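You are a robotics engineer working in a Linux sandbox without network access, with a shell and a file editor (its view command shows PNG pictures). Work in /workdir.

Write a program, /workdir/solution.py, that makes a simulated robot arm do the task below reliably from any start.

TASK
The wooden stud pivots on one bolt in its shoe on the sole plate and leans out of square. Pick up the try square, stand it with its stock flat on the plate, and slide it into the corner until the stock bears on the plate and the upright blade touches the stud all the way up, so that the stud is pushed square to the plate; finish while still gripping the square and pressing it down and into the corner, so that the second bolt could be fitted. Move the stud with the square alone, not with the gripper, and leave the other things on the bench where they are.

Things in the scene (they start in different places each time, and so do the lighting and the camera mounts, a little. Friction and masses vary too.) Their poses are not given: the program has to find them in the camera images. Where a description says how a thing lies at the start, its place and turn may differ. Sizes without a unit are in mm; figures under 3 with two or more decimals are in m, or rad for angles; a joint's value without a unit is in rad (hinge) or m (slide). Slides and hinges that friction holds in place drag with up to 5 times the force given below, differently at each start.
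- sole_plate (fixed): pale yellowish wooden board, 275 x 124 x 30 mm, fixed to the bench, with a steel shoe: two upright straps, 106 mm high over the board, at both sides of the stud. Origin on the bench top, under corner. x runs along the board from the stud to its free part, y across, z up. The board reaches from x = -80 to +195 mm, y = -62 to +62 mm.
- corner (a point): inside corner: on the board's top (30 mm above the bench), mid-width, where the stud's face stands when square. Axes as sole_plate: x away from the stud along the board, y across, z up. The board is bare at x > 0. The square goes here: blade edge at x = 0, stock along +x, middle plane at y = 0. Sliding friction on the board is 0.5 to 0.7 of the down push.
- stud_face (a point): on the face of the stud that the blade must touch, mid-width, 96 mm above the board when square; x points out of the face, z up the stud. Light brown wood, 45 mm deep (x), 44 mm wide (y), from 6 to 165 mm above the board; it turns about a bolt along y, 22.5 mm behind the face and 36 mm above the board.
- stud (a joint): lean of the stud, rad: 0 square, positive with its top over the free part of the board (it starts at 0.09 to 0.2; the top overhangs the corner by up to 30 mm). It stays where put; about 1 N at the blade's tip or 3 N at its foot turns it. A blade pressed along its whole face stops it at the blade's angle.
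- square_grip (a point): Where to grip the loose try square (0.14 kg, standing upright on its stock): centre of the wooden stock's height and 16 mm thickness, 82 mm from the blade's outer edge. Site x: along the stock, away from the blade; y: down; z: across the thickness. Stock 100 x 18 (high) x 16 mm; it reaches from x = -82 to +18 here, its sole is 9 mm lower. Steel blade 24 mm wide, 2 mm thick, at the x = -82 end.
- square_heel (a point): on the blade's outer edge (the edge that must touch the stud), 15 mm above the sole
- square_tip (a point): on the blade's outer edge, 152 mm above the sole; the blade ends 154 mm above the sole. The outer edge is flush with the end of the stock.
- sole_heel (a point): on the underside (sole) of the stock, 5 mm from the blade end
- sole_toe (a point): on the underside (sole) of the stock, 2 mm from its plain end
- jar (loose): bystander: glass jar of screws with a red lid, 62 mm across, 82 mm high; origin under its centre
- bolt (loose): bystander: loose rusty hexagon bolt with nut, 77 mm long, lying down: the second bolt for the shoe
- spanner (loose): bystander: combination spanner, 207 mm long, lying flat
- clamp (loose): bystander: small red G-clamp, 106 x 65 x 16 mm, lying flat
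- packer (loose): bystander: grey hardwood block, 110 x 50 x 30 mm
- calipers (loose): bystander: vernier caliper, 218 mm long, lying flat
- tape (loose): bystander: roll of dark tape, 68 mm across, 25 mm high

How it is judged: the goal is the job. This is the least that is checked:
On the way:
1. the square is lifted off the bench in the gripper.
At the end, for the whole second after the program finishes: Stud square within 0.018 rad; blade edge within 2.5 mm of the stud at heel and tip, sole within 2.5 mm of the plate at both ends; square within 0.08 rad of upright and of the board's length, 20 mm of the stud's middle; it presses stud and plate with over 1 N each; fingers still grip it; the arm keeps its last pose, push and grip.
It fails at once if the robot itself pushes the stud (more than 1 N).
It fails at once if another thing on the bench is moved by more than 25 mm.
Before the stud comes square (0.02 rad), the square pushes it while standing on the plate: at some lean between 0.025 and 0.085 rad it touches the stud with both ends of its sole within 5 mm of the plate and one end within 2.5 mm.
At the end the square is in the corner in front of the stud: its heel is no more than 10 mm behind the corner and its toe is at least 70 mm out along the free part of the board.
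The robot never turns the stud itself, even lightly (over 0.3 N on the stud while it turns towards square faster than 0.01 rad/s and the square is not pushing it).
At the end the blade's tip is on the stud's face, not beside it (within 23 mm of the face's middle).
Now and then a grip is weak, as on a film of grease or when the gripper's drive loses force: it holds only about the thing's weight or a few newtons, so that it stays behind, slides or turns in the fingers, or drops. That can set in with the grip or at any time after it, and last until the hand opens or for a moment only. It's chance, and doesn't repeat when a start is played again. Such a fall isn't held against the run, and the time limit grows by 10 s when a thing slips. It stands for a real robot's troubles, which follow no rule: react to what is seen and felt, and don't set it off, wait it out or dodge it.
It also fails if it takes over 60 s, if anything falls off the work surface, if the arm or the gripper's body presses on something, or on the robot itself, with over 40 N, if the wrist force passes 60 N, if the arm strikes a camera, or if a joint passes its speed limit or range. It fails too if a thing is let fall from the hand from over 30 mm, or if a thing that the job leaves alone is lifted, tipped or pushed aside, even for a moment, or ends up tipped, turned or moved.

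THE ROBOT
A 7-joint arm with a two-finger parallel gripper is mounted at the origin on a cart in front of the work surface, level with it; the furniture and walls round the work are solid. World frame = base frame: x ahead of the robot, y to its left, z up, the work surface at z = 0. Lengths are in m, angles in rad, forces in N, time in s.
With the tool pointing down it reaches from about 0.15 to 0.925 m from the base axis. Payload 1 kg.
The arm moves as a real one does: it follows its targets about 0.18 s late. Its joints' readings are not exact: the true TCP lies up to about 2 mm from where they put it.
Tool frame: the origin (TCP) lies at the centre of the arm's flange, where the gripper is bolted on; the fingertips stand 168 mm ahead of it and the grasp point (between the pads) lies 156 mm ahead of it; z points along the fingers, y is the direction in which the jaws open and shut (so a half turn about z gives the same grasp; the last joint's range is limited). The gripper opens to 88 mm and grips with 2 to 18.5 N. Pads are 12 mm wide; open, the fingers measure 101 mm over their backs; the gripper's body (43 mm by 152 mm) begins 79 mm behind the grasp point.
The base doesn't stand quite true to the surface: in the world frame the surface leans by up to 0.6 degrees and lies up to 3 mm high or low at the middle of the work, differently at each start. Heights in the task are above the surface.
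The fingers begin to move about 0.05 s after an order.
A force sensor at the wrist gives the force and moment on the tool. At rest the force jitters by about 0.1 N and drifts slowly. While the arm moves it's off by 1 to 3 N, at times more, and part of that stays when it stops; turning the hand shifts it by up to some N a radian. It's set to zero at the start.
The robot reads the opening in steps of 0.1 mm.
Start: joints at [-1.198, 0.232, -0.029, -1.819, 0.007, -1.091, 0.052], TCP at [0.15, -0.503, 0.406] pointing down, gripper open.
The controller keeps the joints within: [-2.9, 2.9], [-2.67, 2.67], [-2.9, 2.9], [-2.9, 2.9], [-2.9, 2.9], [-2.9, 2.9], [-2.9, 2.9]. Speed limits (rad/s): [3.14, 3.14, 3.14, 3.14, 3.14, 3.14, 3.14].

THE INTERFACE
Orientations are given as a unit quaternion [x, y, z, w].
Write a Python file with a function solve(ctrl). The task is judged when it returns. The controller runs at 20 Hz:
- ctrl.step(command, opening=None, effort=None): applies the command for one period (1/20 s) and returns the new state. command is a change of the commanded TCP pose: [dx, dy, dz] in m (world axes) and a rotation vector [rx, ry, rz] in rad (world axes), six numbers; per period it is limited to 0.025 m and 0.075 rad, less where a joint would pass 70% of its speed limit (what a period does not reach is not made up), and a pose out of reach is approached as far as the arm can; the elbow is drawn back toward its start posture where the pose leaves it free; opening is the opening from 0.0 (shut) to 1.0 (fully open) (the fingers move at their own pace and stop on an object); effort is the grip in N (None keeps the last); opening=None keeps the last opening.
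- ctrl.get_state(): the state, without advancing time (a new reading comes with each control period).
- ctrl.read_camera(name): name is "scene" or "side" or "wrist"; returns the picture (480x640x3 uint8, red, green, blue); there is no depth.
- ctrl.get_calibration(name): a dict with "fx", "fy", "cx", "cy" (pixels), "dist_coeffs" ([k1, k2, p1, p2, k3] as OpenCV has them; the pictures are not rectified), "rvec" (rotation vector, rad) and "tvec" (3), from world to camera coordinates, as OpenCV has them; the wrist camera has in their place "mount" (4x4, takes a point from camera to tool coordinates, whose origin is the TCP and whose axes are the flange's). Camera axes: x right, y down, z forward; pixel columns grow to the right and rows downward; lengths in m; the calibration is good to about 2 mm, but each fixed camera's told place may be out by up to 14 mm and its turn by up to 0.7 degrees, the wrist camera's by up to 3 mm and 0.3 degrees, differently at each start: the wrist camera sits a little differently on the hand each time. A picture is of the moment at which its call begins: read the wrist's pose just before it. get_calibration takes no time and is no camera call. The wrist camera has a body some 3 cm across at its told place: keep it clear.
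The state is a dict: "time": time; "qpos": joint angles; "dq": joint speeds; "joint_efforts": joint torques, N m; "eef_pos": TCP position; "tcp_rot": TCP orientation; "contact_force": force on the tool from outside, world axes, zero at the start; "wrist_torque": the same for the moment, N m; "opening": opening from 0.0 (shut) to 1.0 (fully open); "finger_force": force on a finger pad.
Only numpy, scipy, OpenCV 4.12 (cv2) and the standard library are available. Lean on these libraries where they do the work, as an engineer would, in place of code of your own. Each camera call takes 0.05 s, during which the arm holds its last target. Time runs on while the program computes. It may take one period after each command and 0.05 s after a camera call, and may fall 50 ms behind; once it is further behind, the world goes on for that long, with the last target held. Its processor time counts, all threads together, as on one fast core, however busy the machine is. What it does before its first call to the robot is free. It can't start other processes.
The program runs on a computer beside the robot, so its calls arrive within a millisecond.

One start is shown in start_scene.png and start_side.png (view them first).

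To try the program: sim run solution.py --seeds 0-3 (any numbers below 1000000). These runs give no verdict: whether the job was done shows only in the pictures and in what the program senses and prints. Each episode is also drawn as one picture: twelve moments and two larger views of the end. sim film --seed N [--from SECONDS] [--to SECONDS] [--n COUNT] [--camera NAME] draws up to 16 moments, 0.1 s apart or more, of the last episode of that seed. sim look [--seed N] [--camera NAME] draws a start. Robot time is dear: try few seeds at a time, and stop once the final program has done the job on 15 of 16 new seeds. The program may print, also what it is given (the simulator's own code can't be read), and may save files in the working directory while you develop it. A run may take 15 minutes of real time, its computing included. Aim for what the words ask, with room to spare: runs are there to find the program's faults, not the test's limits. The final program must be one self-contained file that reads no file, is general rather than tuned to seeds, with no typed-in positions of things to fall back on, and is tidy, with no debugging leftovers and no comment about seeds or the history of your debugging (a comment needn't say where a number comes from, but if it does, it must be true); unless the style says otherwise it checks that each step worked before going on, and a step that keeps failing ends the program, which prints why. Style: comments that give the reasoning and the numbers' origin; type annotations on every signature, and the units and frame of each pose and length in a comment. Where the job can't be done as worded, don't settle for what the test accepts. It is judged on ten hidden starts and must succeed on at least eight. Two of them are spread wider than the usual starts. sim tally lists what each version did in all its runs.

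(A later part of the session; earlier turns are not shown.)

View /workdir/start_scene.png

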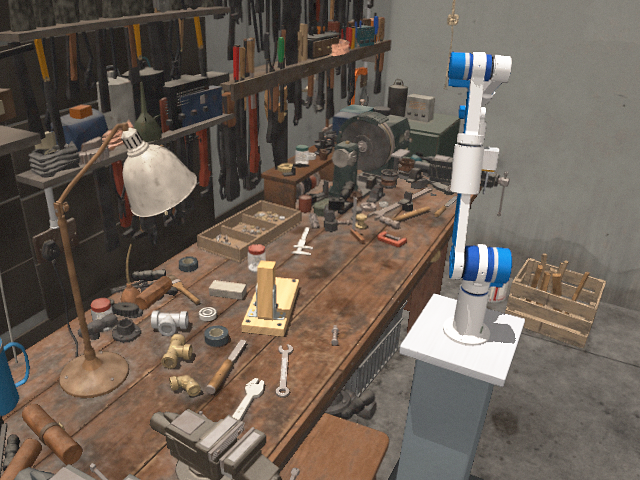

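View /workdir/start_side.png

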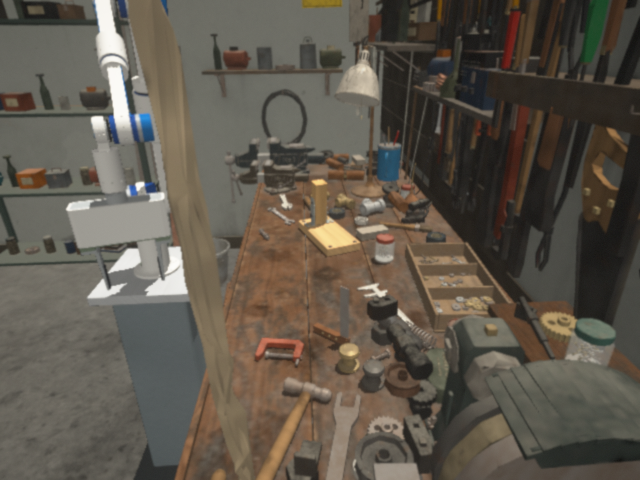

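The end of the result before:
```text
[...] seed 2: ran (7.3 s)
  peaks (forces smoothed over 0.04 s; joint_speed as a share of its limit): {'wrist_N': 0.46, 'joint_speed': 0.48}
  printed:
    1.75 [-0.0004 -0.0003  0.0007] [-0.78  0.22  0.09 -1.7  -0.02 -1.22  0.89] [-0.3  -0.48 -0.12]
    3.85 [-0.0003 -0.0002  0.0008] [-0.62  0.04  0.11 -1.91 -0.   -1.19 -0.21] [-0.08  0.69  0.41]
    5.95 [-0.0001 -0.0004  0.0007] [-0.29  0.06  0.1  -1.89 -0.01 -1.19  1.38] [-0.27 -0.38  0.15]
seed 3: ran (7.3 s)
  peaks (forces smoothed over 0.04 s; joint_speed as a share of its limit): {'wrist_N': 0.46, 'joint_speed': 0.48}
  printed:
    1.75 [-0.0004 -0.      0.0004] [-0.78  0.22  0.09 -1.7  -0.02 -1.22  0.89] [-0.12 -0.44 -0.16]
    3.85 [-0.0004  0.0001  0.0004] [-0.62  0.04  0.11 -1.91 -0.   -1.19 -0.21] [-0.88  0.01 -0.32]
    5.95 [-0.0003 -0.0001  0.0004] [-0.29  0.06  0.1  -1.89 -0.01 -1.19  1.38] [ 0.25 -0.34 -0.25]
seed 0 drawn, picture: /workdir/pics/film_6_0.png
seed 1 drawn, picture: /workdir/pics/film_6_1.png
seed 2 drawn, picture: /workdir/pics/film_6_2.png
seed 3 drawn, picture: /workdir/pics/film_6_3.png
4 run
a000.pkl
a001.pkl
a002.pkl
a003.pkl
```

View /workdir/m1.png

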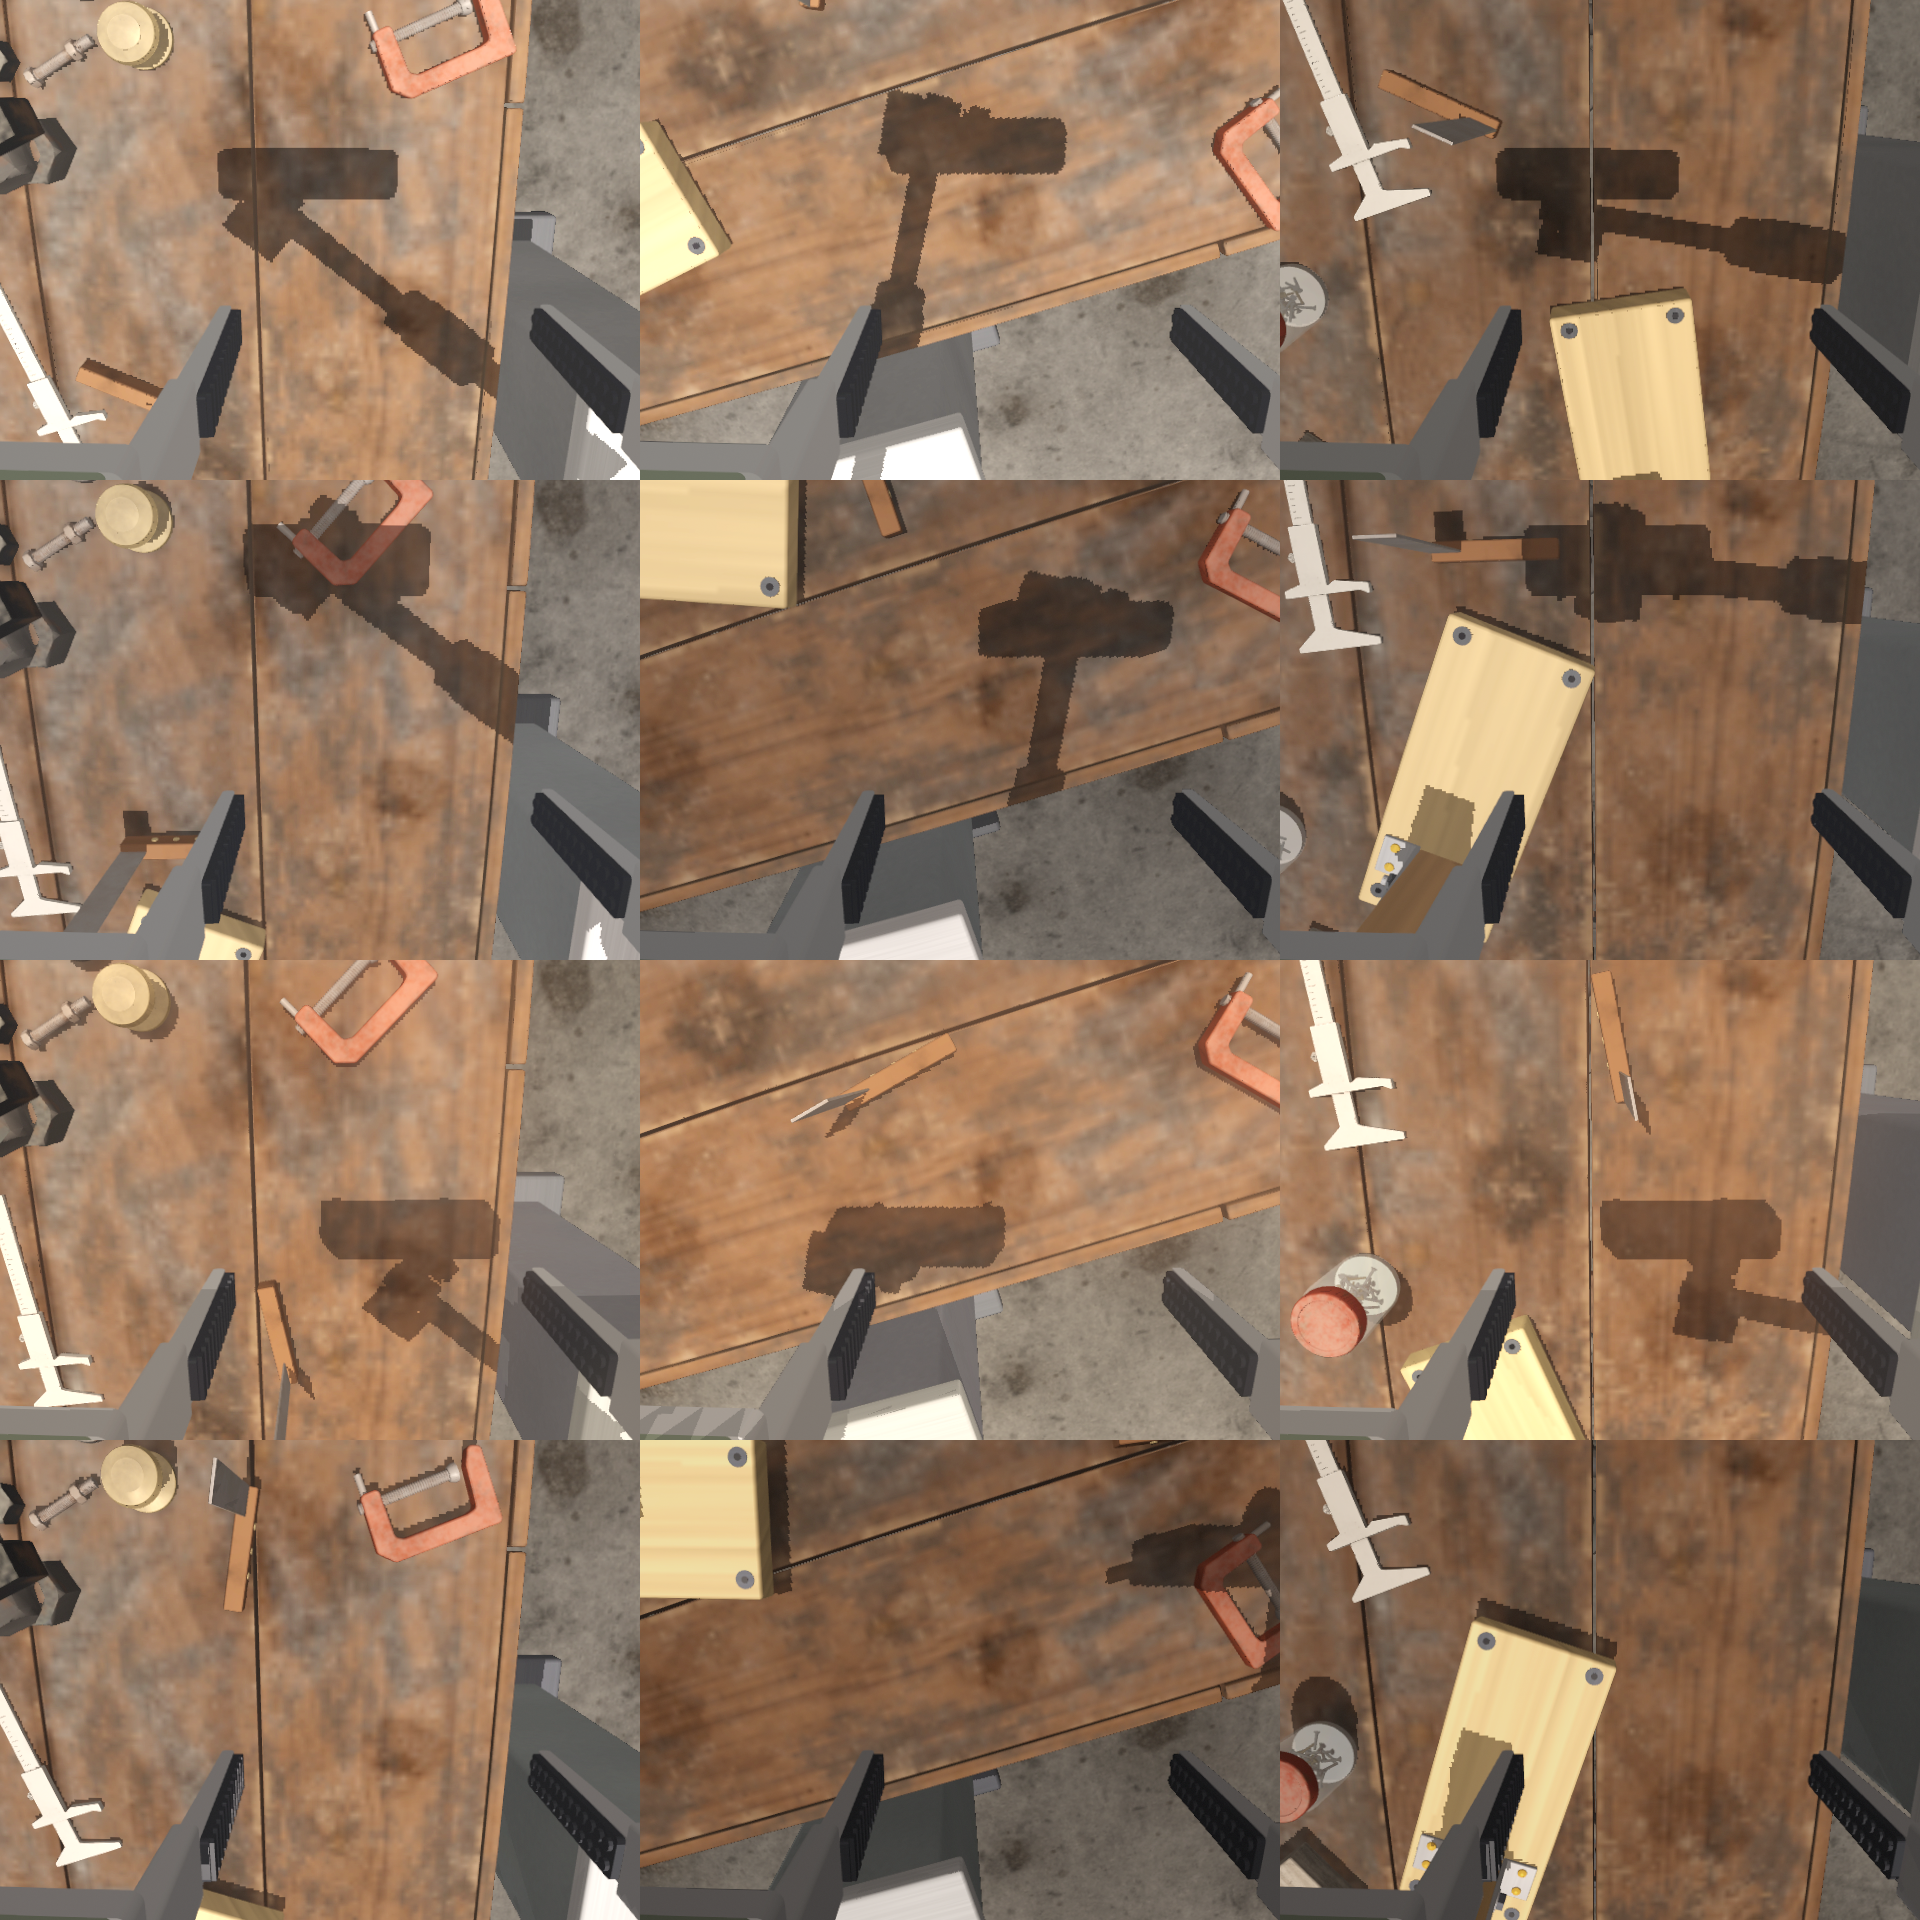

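```bash
cd /workdir; cat > t.py <<'E'
import pickle,glob,cv2,numpy as np
from scipy.spatial.transform import Rotation as Ro
from scipy.optimize import least_squares
Ds=[pickle.load(open(f,'rb')) for f in sorted(glob.glob('data/a*'))]
cr=[Ds[0]['views'][2][1][30:190,70:270],Ds[1]['views'][2][1][0:160,70:300][:,:200],Ds[2]['views'][1][1][40:200,130:330],Ds[3]['views'][0][1][10:170,130:330]]
rows=[[],[],[]]
for c in cr:
    f=cv2.GaussianBlur(c.astype(np.float32),(0,0),0.7)+3;l=np.log(f)
    a=l[...,0]-l[...,2]; b=l[...,1]-0.5*(l[...,0]+l[...,2])
    rows[0].append(c[...,::-1]); rows[1].append(cv2.applyColorMap(np.uint8(np.clip(a/1.2*255,0,255)),cv2.COLORMAP_TURBO)); rows[2].append(cv2.applyColorMap(np.uint8(np.clip(b*800+128,0,255)),cv2.COLORMAP_TURBO))
cv2.imwrite('m1.png',cv2.resize(np.vstack([np.hstack(r) for r in rows]),None,fx=2.4,fy=2.4,interpolation=cv2.INTER_NEAREST))
L=Ds[0]['log']
Q=np.array([s['qpos'] for s in L]);P=np.array([s['eef_pos'] for s in L])
def fk(q,p):
    T=np.eye(3);x=np.array([0,0,p[0]]);R=lambda a,t:Ro.from_euler(a,t).as_matrix()
    T=R('z',q[0])@R('y',q[1])@R('z',q[2]); x=x+T@[p[4],0,p[1]]
    T=T@R('y',-q[3])@R('z',q[4]); x=x+T@[p[5],0,p[2]]
    T=T@R('y',-q[5])@R('z',q[6]); return x+T@[0,0,p[3]],T
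r=least_squares(lambda p:np.concatenate([fk(q,p)[0]-x for q,x in zip(Q,P)]),[.3,.4,.4,.1,0,0]);print(r.x,np.abs(r.fun).max())
for i in (0,40,70):print(np.round(fk(Q[i],r.x)[1].T@Ro.from_quat(L[i]['tcp_rot']).as_matrix(),3))
E
python3 t.py
```

View /workdir/m1.png

View /workdir/pics/film_6_0.png

```text
[9.22293915 0.54738746 0.45426631 9.10631669 0.01611372 0.03531021] 0.03883790724237002
[[-1. -0.  0.]
 [ 0. -1.  0.]
 [-0.  0.  1.]]
[[-1. -0.  0.]
 [ 0. -1. -0.]
 [-0. -0.  1.]]
[[-1.  0.  0.]
 [-0. -1.  0.]
 [ 0.  0.  1.]]
```

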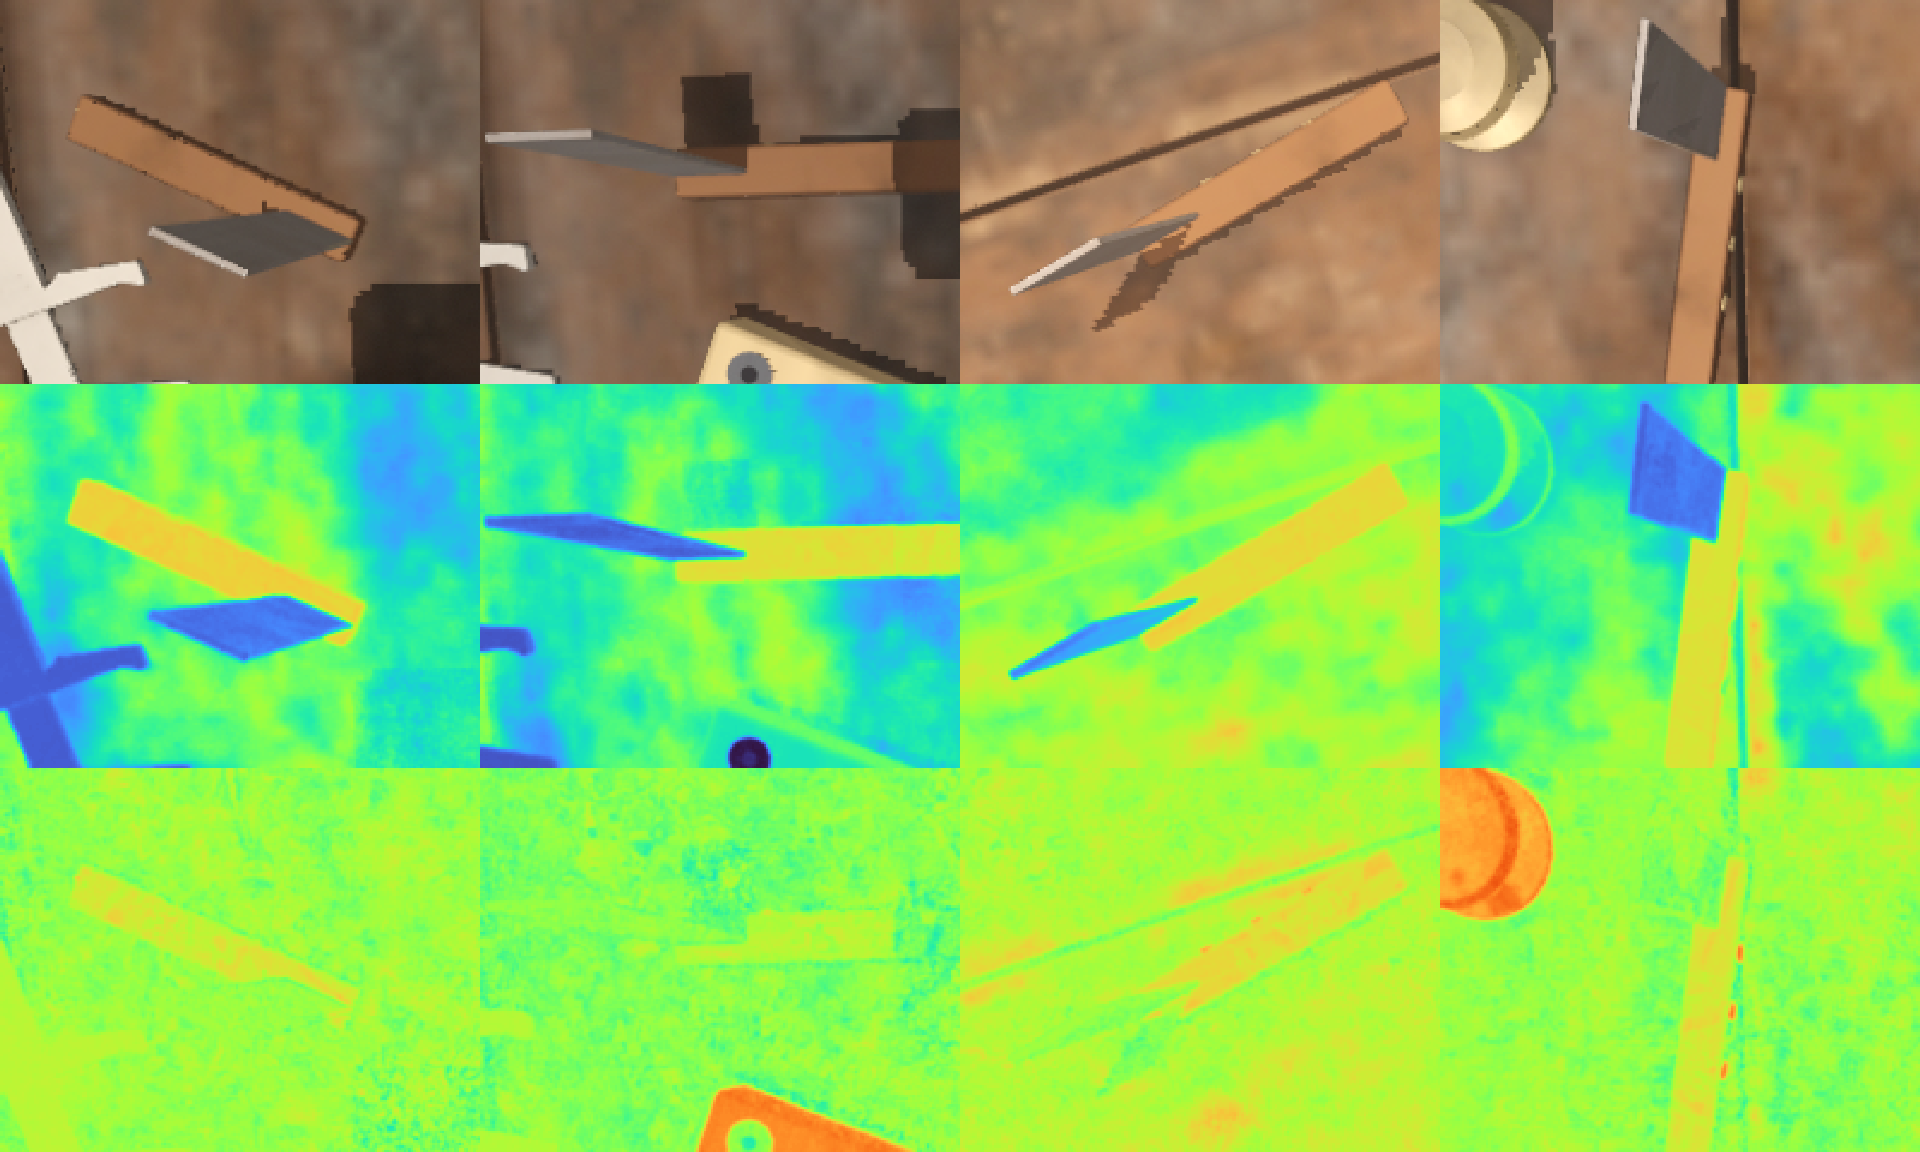

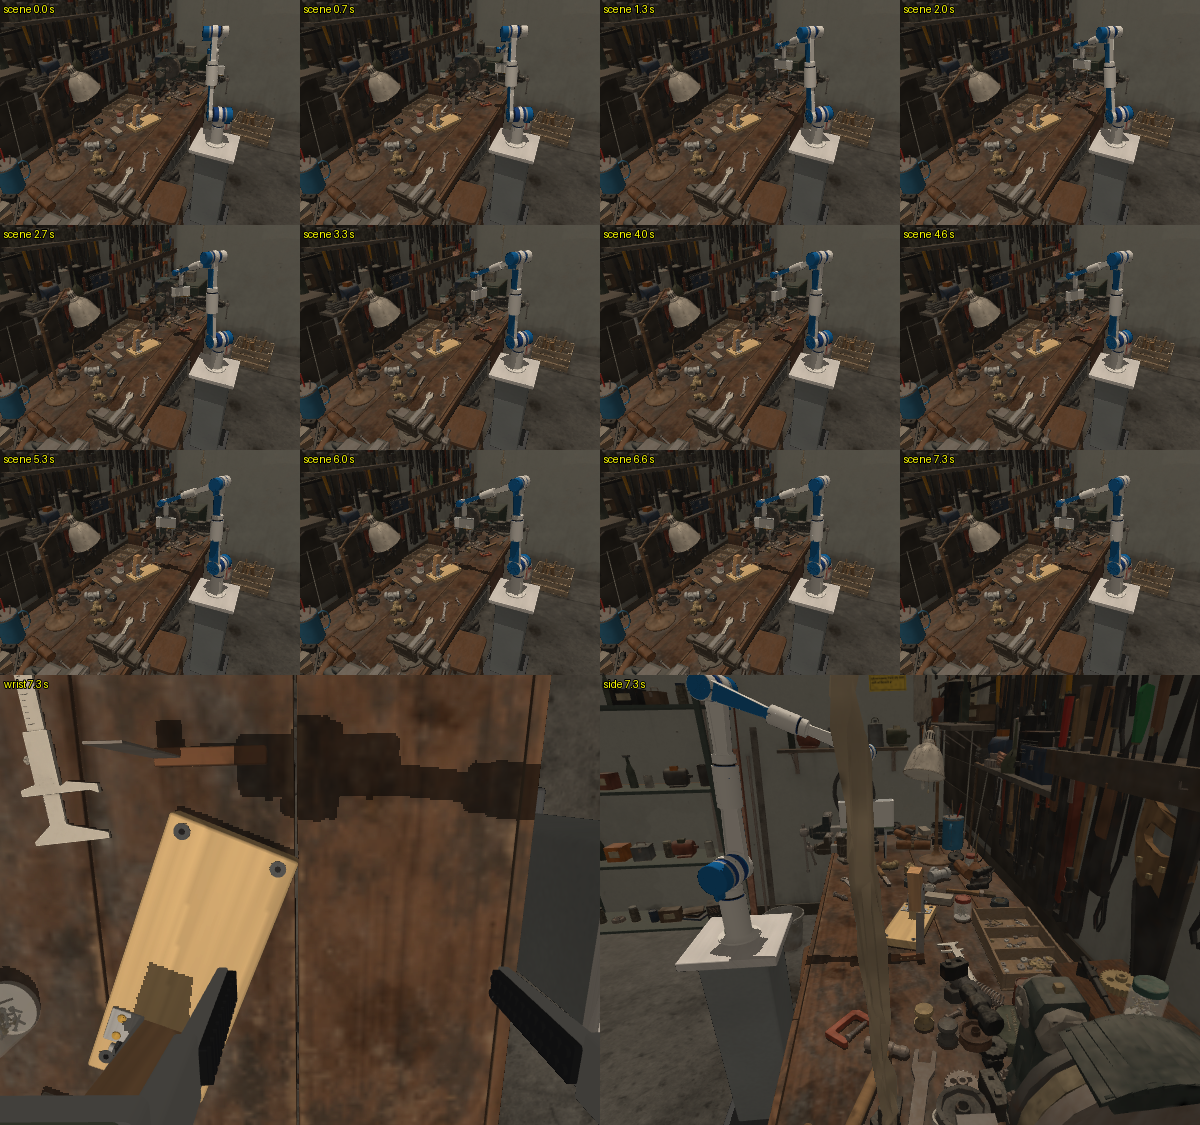

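```bash
cd /workdir; cat > probe2.py <<'E'
import numpy as np, cv2, pickle, os, time
from scipy.spatial.transform import Rotation as Ro
def down(yaw,tilt=0):
    return Ro.from_euler('z',yaw)*Ro.from_euler('x',np.pi)*Ro.from_euler('y',tilt)
def solve(ctrl):
    s=ctrl.get_state(); cp=s['eef_pos'].copy(); cr=Ro.from_quat(s['tcp_rot'])
    D={'log':[],'cal':ctrl.get_calibration('wrist'),'ims':[]}
    def go(g,yaw,tilt):
        nonlocal cp,cr
        r=down(yaw,tilt); p=np.array(g)-r.apply([0,0,.156]); dp=p-cp; dr=(r*cr.inv()).as_rotvec()
        n=int(max(np.linalg.norm(dp)/0.012,np.linalg.norm(dr)/0.045,6))
        u=np.linspace(0,1,n+1); u=u*u*(3-2*u)
        for d in np.diff(u): D['log'].append(ctrl.step(np.r_[dp*d,dr*d]))
        for i in range(8): D['log'].append(ctrl.step(np.zeros(6)))
        cp,cr=p,r
        s=ctrl.get_state()
        print(round(s['time'],1),round(yaw-az,2),tilt,np.round(s['eef_pos']-p,4),np.round((Ro.from_quat(s['tcp_rot'])*r.inv()).magnitude(),3),np.round(s['qpos'],2),np.round(s['contact_force'],2))
    g=[0.17,-0.43,0.05]; az=np.arctan2(g[1],g[0])
    go(g,az,0)
    for o in (1,.6,.4,.18,0):
        for i in range(10): ctrl.step(np.zeros(6),o)
        D['ims'].append((ctrl.get_state(),ctrl.read_camera('wrist')))
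    go(g,az,.44)
    for a in (.8,1.57,2.2,2.6): go(g,az+a,.44)
    go(g,az+2.6,0);go(g,az+3.14,0);go(g,az+3.3,0)
    pickle.dump(D,open('kin.pkl','wb'))
E
sim run probe2.py --seeds 0; python3 -c "
import pickle,cv2,numpy as np
D=pickle.load(open('kin.pkl','rb'));print([s['opening'] for s,_ in D['ims']])
I=[i for _,i in D['ims']];I.append(I[0]*0)
cv2.imwrite('m1.png',np.vstack([np.hstack(I[:3]),np.hstack(I[3:])])[...,::-1])"
```

View /workdir/m1.png

```text
seed 0: ran (13.1 s)
  peaks (forces smoothed over 0.04 s; joint_speed as a share of its limit): {'wrist_N': 0.57, 'joint_speed': 0.68}
  printed:
    1.2 0.0 0 [ 0.0006 -0.0006  0.0016] 0.003 [-1.12  0.41 -0.01 -2.14  0.01 -0.59  0.06] [-0.37  0.02 -0.04]
    4.8 0.0 0.44 [ 0.0006 -0.0013  0.0005] 0.001 [-1.01  0.35 -0.11 -2.4   0.05  0.04  0.04] [-0.19 -0.5  -1.55]
    6.1 0.8 0.44 [0.0019 0.0022 0.0001] 0.042 [-2.21  0.4   1.08 -2.47 -0.27 -0.16 -0.52] [-2.29 -0.42 -1.4 ]
    7.3 1.57 0.44 [ 0.0022  0.0021 -0.0001] 0.041 [-2.3   0.59  1.19 -2.27 -0.18 -0.61 -1.37] [-3.47 -2.74 -1.3 ]
    8.4 2.2 0.44 [ 0.0022  0.0019 -0.    ] 0.042 [-2.06  0.61  0.98 -2.1  -0.14 -0.91 -1.98] [-3.76 -4.65 -1.11]
    9.2 2.6 0.44 [0.0019 0.0018 0.0001] 0.043 [-1.85  0.6   0.8  -2.02 -0.16 -1.04 -2.33] [-2.85 -5.66 -1.17]
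    10.1 2.6 0 [0.0023 0.0008 0.0004] 0.04 [-1.53  0.37  0.48 -2.23 -0.28 -0.59 -2.21] [-2.77 -6.04  0.02]
    11.1 3.14 0 [0.0021 0.0014 0.0006] 0.043 [-1.54  0.37  0.49 -2.23 -0.28 -0.6  -2.74] [-1.22 -7.06 -0.3 ]
    11.8 3.3 0 [0.0019 0.0015 0.0004] 0.042 [-1.61  0.38  0.58 -2.24 -0.33 -0.61 -2.86] [-0.47 -6.83 -0.03]
seed 0 drawn, picture: /workdir/pics/film_7_0.png
1 run
[1.0006695415342715, 0.6007035860190649, 0.39996595551520653, 0.17960735360871538, 0.006037221970040854]
```

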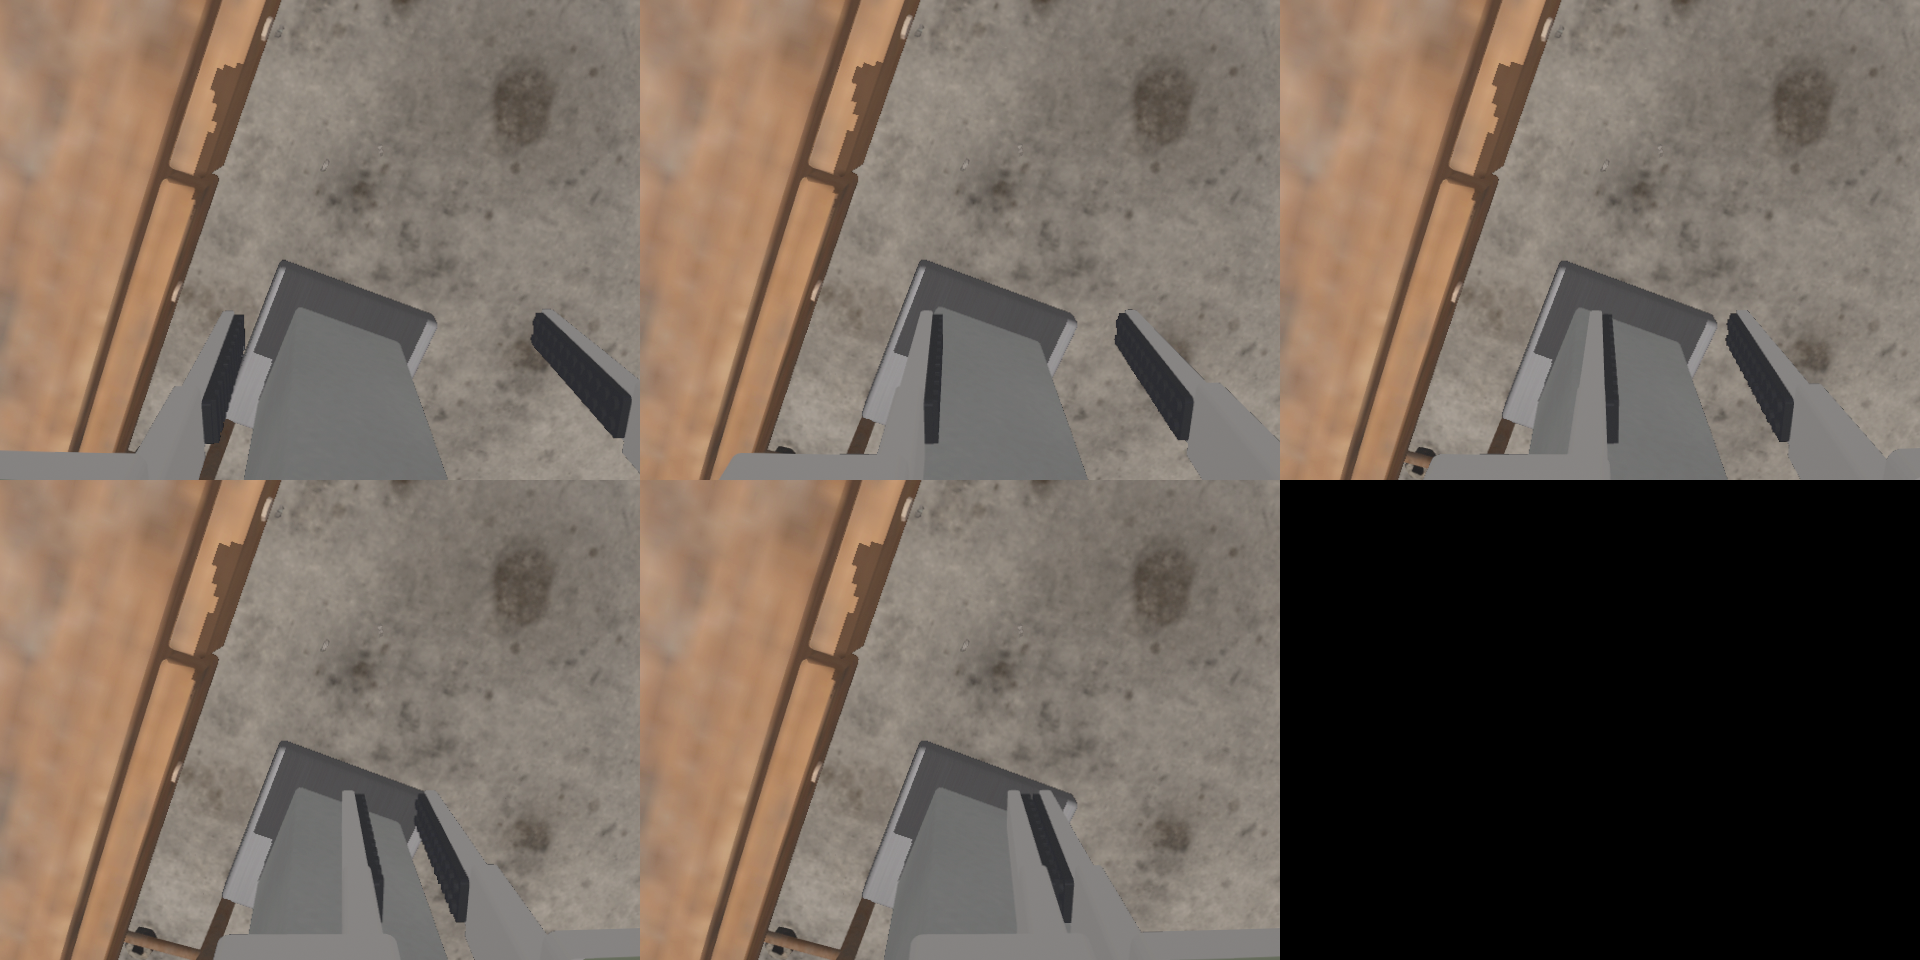

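```bash
cd /workdir; cat > probe.py <<'E'
import numpy as np, cv2, pickle, os, time
from scipy.spatial.transform import Rotation as Ro
def down(yaw,tilt=0):
    return Ro.from_euler('z',yaw)*Ro.from_euler('x',np.pi)*Ro.from_euler('y',tilt)
def solve(ctrl):
    s=ctrl.get_state(); cp=s['eef_pos'].copy(); cr=Ro.from_quat(s['tcp_rot'])
    D={'cal':{n:ctrl.get_calibration(n) for n in ("scene","side","wrist")},'views':[],'log':[]}
    for n in ('scene','side'): D[n]=ctrl.read_camera(n)
    def go(p,r):
        nonlocal cp,cr
        p=np.array(p); dp=p-cp; dr=(r*cr.inv()).as_rotvec()
        n=int(max(np.linalg.norm(dp)/0.014,np.linalg.norm(dr)/0.04,6))
        u=np.linspace(0,1,n+1); u=u*u*(3-2*u)
        for d in np.diff(u): D['log'].append(ctrl.step(np.r_[dp*d,dr*d],0.0))
        for i in range(7): D['log'].append(ctrl.step(np.zeros(6)))
        cp,cr=p,r
        s=ctrl.get_state(); D['views'].append((s,ctrl.read_camera('wrist')))
    go([0.42,-0.42,0.54],down(-1.57))
    go([0.52,-0.25,0.54],down(-1.57))
    go([0.42,-0.07,0.54],down(-1.57))
    pickle.dump(D,open('data/b%d.pkl'%(abs(D['cal']['scene']['tvec'][0])*1e6),'wb'))
E
sim run probe.py --seeds 4-9 | grep -v drawn; python3 -c "
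import pickle,glob,cv2,numpy as np
R=[np.vstack([v[1] for v in pickle.load(open(f,'rb'))['views']]) for f in sorted(glob.glob('data/b*'))]
cv2.imwrite('m1.png',cv2.resize(np.hstack(R)[...,::-1],None,fx=.52,fy=.52,interpolation=cv2.INTER_AREA))"
python3 - <<'E'
s=open('probe2.py').read()
a=s.index("    go(g,az,0)"); b=s.index("    pickle.dump")
open('probe2.py','w').write(s[:a]+"    for a in (0,1.5,2.8,3.0,3.2,3.35,3.35,1.5,0,-1.5,-2.7,-2.9,-3.1,-3.2,-3.2): go(g,az+a,0)\n")
E
sim run probe2.py --seeds 0
```

View /workdir/m1.png

```text
seed 4: ran (5.1 s)
  peaks (forces smoothed over 0.04 s; joint_speed as a share of its limit): {'wrist_N': 0.72, 'joint_speed': 0.34}
seed 5: ran (5.1 s)
  peaks (forces smoothed over 0.04 s; joint_speed as a share of its limit): {'wrist_N': 0.72, 'joint_speed': 0.34}
seed 6: ran (5.1 s)
  peaks (forces smoothed over 0.04 s; joint_speed as a share of its limit): {'wrist_N': 0.72, 'joint_speed': 0.34}
seed 7: ran (5.1 s)
  peaks (forces smoothed over 0.04 s; joint_speed as a share of its limit): {'wrist_N': 0.72, 'joint_speed': 0.34}
seed 8: ran (5.1 s)
  peaks (forces smoothed over 0.04 s; joint_speed as a share of its limit): {'wrist_N': 0.72, 'joint_speed': 0.34}
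seed 9: ran (5.1 s)
  peaks (forces smoothed over 0.04 s; joint_speed as a share of its limit): {'wrist_N': 0.72, 'joint_speed': 0.34}
6 run
seed 0: ran (20.25 s)
  peaks (forces smoothed over 0.04 s; joint_speed as a share of its limit): {'wrist_N': 0.57, 'joint_speed': 0.39}
  printed:
    1.2 0.0 0 [ 0.0006 -0.0006  0.0016] 0.003 [-1.12  0.41 -0.01 -2.14  0.01 -0.59  0.06] [-0.37  0.02 -0.04]
    3.3 1.5 0 [-0.0003  0.0002  0.0003] 0.002 [-1.32  0.38  0.23 -2.18 -0.15 -0.59 -1.29] [-4.11 -2.87 -0.13]
    5.1 2.8 0 [-0.0001 -0.0001  0.001 ] 0.002 [-1.4   0.38  0.32 -2.2  -0.21 -0.59 -2.53] [-2.4  -6.52 -0.29]
    5.8 3.0 0 [ 0.0003 -0.0007  0.0013] 0.002 [-1.39  0.38  0.32 -2.2  -0.21 -0.59 -2.73] [-1.48 -6.69 -0.12]
    6.5 3.2 0 [-0.0002 -0.0003  0.0003] 0.004 [-1.48  0.38  0.42 -2.22 -0.27 -0.6  -2.86] [-1.01 -6.81 -0.03]
    7.2 3.35 0 [-0.0002 -0.0003  0.0012] 0.002 [-1.66  0.38  0.64 -2.25 -0.39 -0.62 -2.89] [-0.39 -6.6  -0.08]
    7.9 3.35 0 [ 0.     -0.0002  0.0007] 0.002 [-1.66  0.38  0.64 -2.25 -0.39 -0.62 -2.89] [-0.15 -6.71 -0.22]
    10.3 1.5 0 [-0.     -0.0001  0.0006] 0.002 [-1.14  0.41  0.01 -2.15 -0.   -0.59 -1.43] [-4.07 -2.95 -0.1 ]
    12.4 0.0 0 [ 0.0004 -0.0007  0.0006] 0.002 [-0.89  0.47 -0.29 -2.09  0.23 -0.61 -0.14] [-0.72  0.35 -0.07]
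    14.4 -1.5 0 [ 0.0001 -0.0003  0.0007] 0.002 [-0.77  0.52 -0.44 -2.07  0.36 -0.63  1.24] [ 2.7  -3.52 -0.09]
    16.1 -2.7 0 [ 0.0001 -0.0003  0.0007] 0.002 [-0.73  0.54 -0.5  -2.06  0.42 -0.65  2.38] [ 0.46 -6.52 -0.14]
    16.9 -2.9 0 [ 0.0001 -0.0002  0.0007] 0.003 [-0.76  0.52 -0.46 -2.06  0.38 -0.64  2.62] [-0.19 -6.72 -0.11]
    17.6 -3.1 0 [-0.0001  0.      0.0008] 0.003 [-0.75  0.53 -0.48 -2.06  0.4  -0.64  2.8 ] [-0.97 -7.03 -0.43]
    18.2 -3.2 0 [ 0.0001 -0.0001  0.0007] 0.002 [-0.7   0.55 -0.54 -2.05  0.46 -0.66  2.85] [-1.37 -6.89 -0.08]
    18.9 -3.2 0 [-0.     -0.0002  0.0007] 0.002 [-0.7   0.55 -0.54 -2.05  0.46 -0.66  2.85] [-1.16 -6.89 -0.09]
seed 0 drawn, picture: /workdir/pics/film_14_0.png
1 run
```

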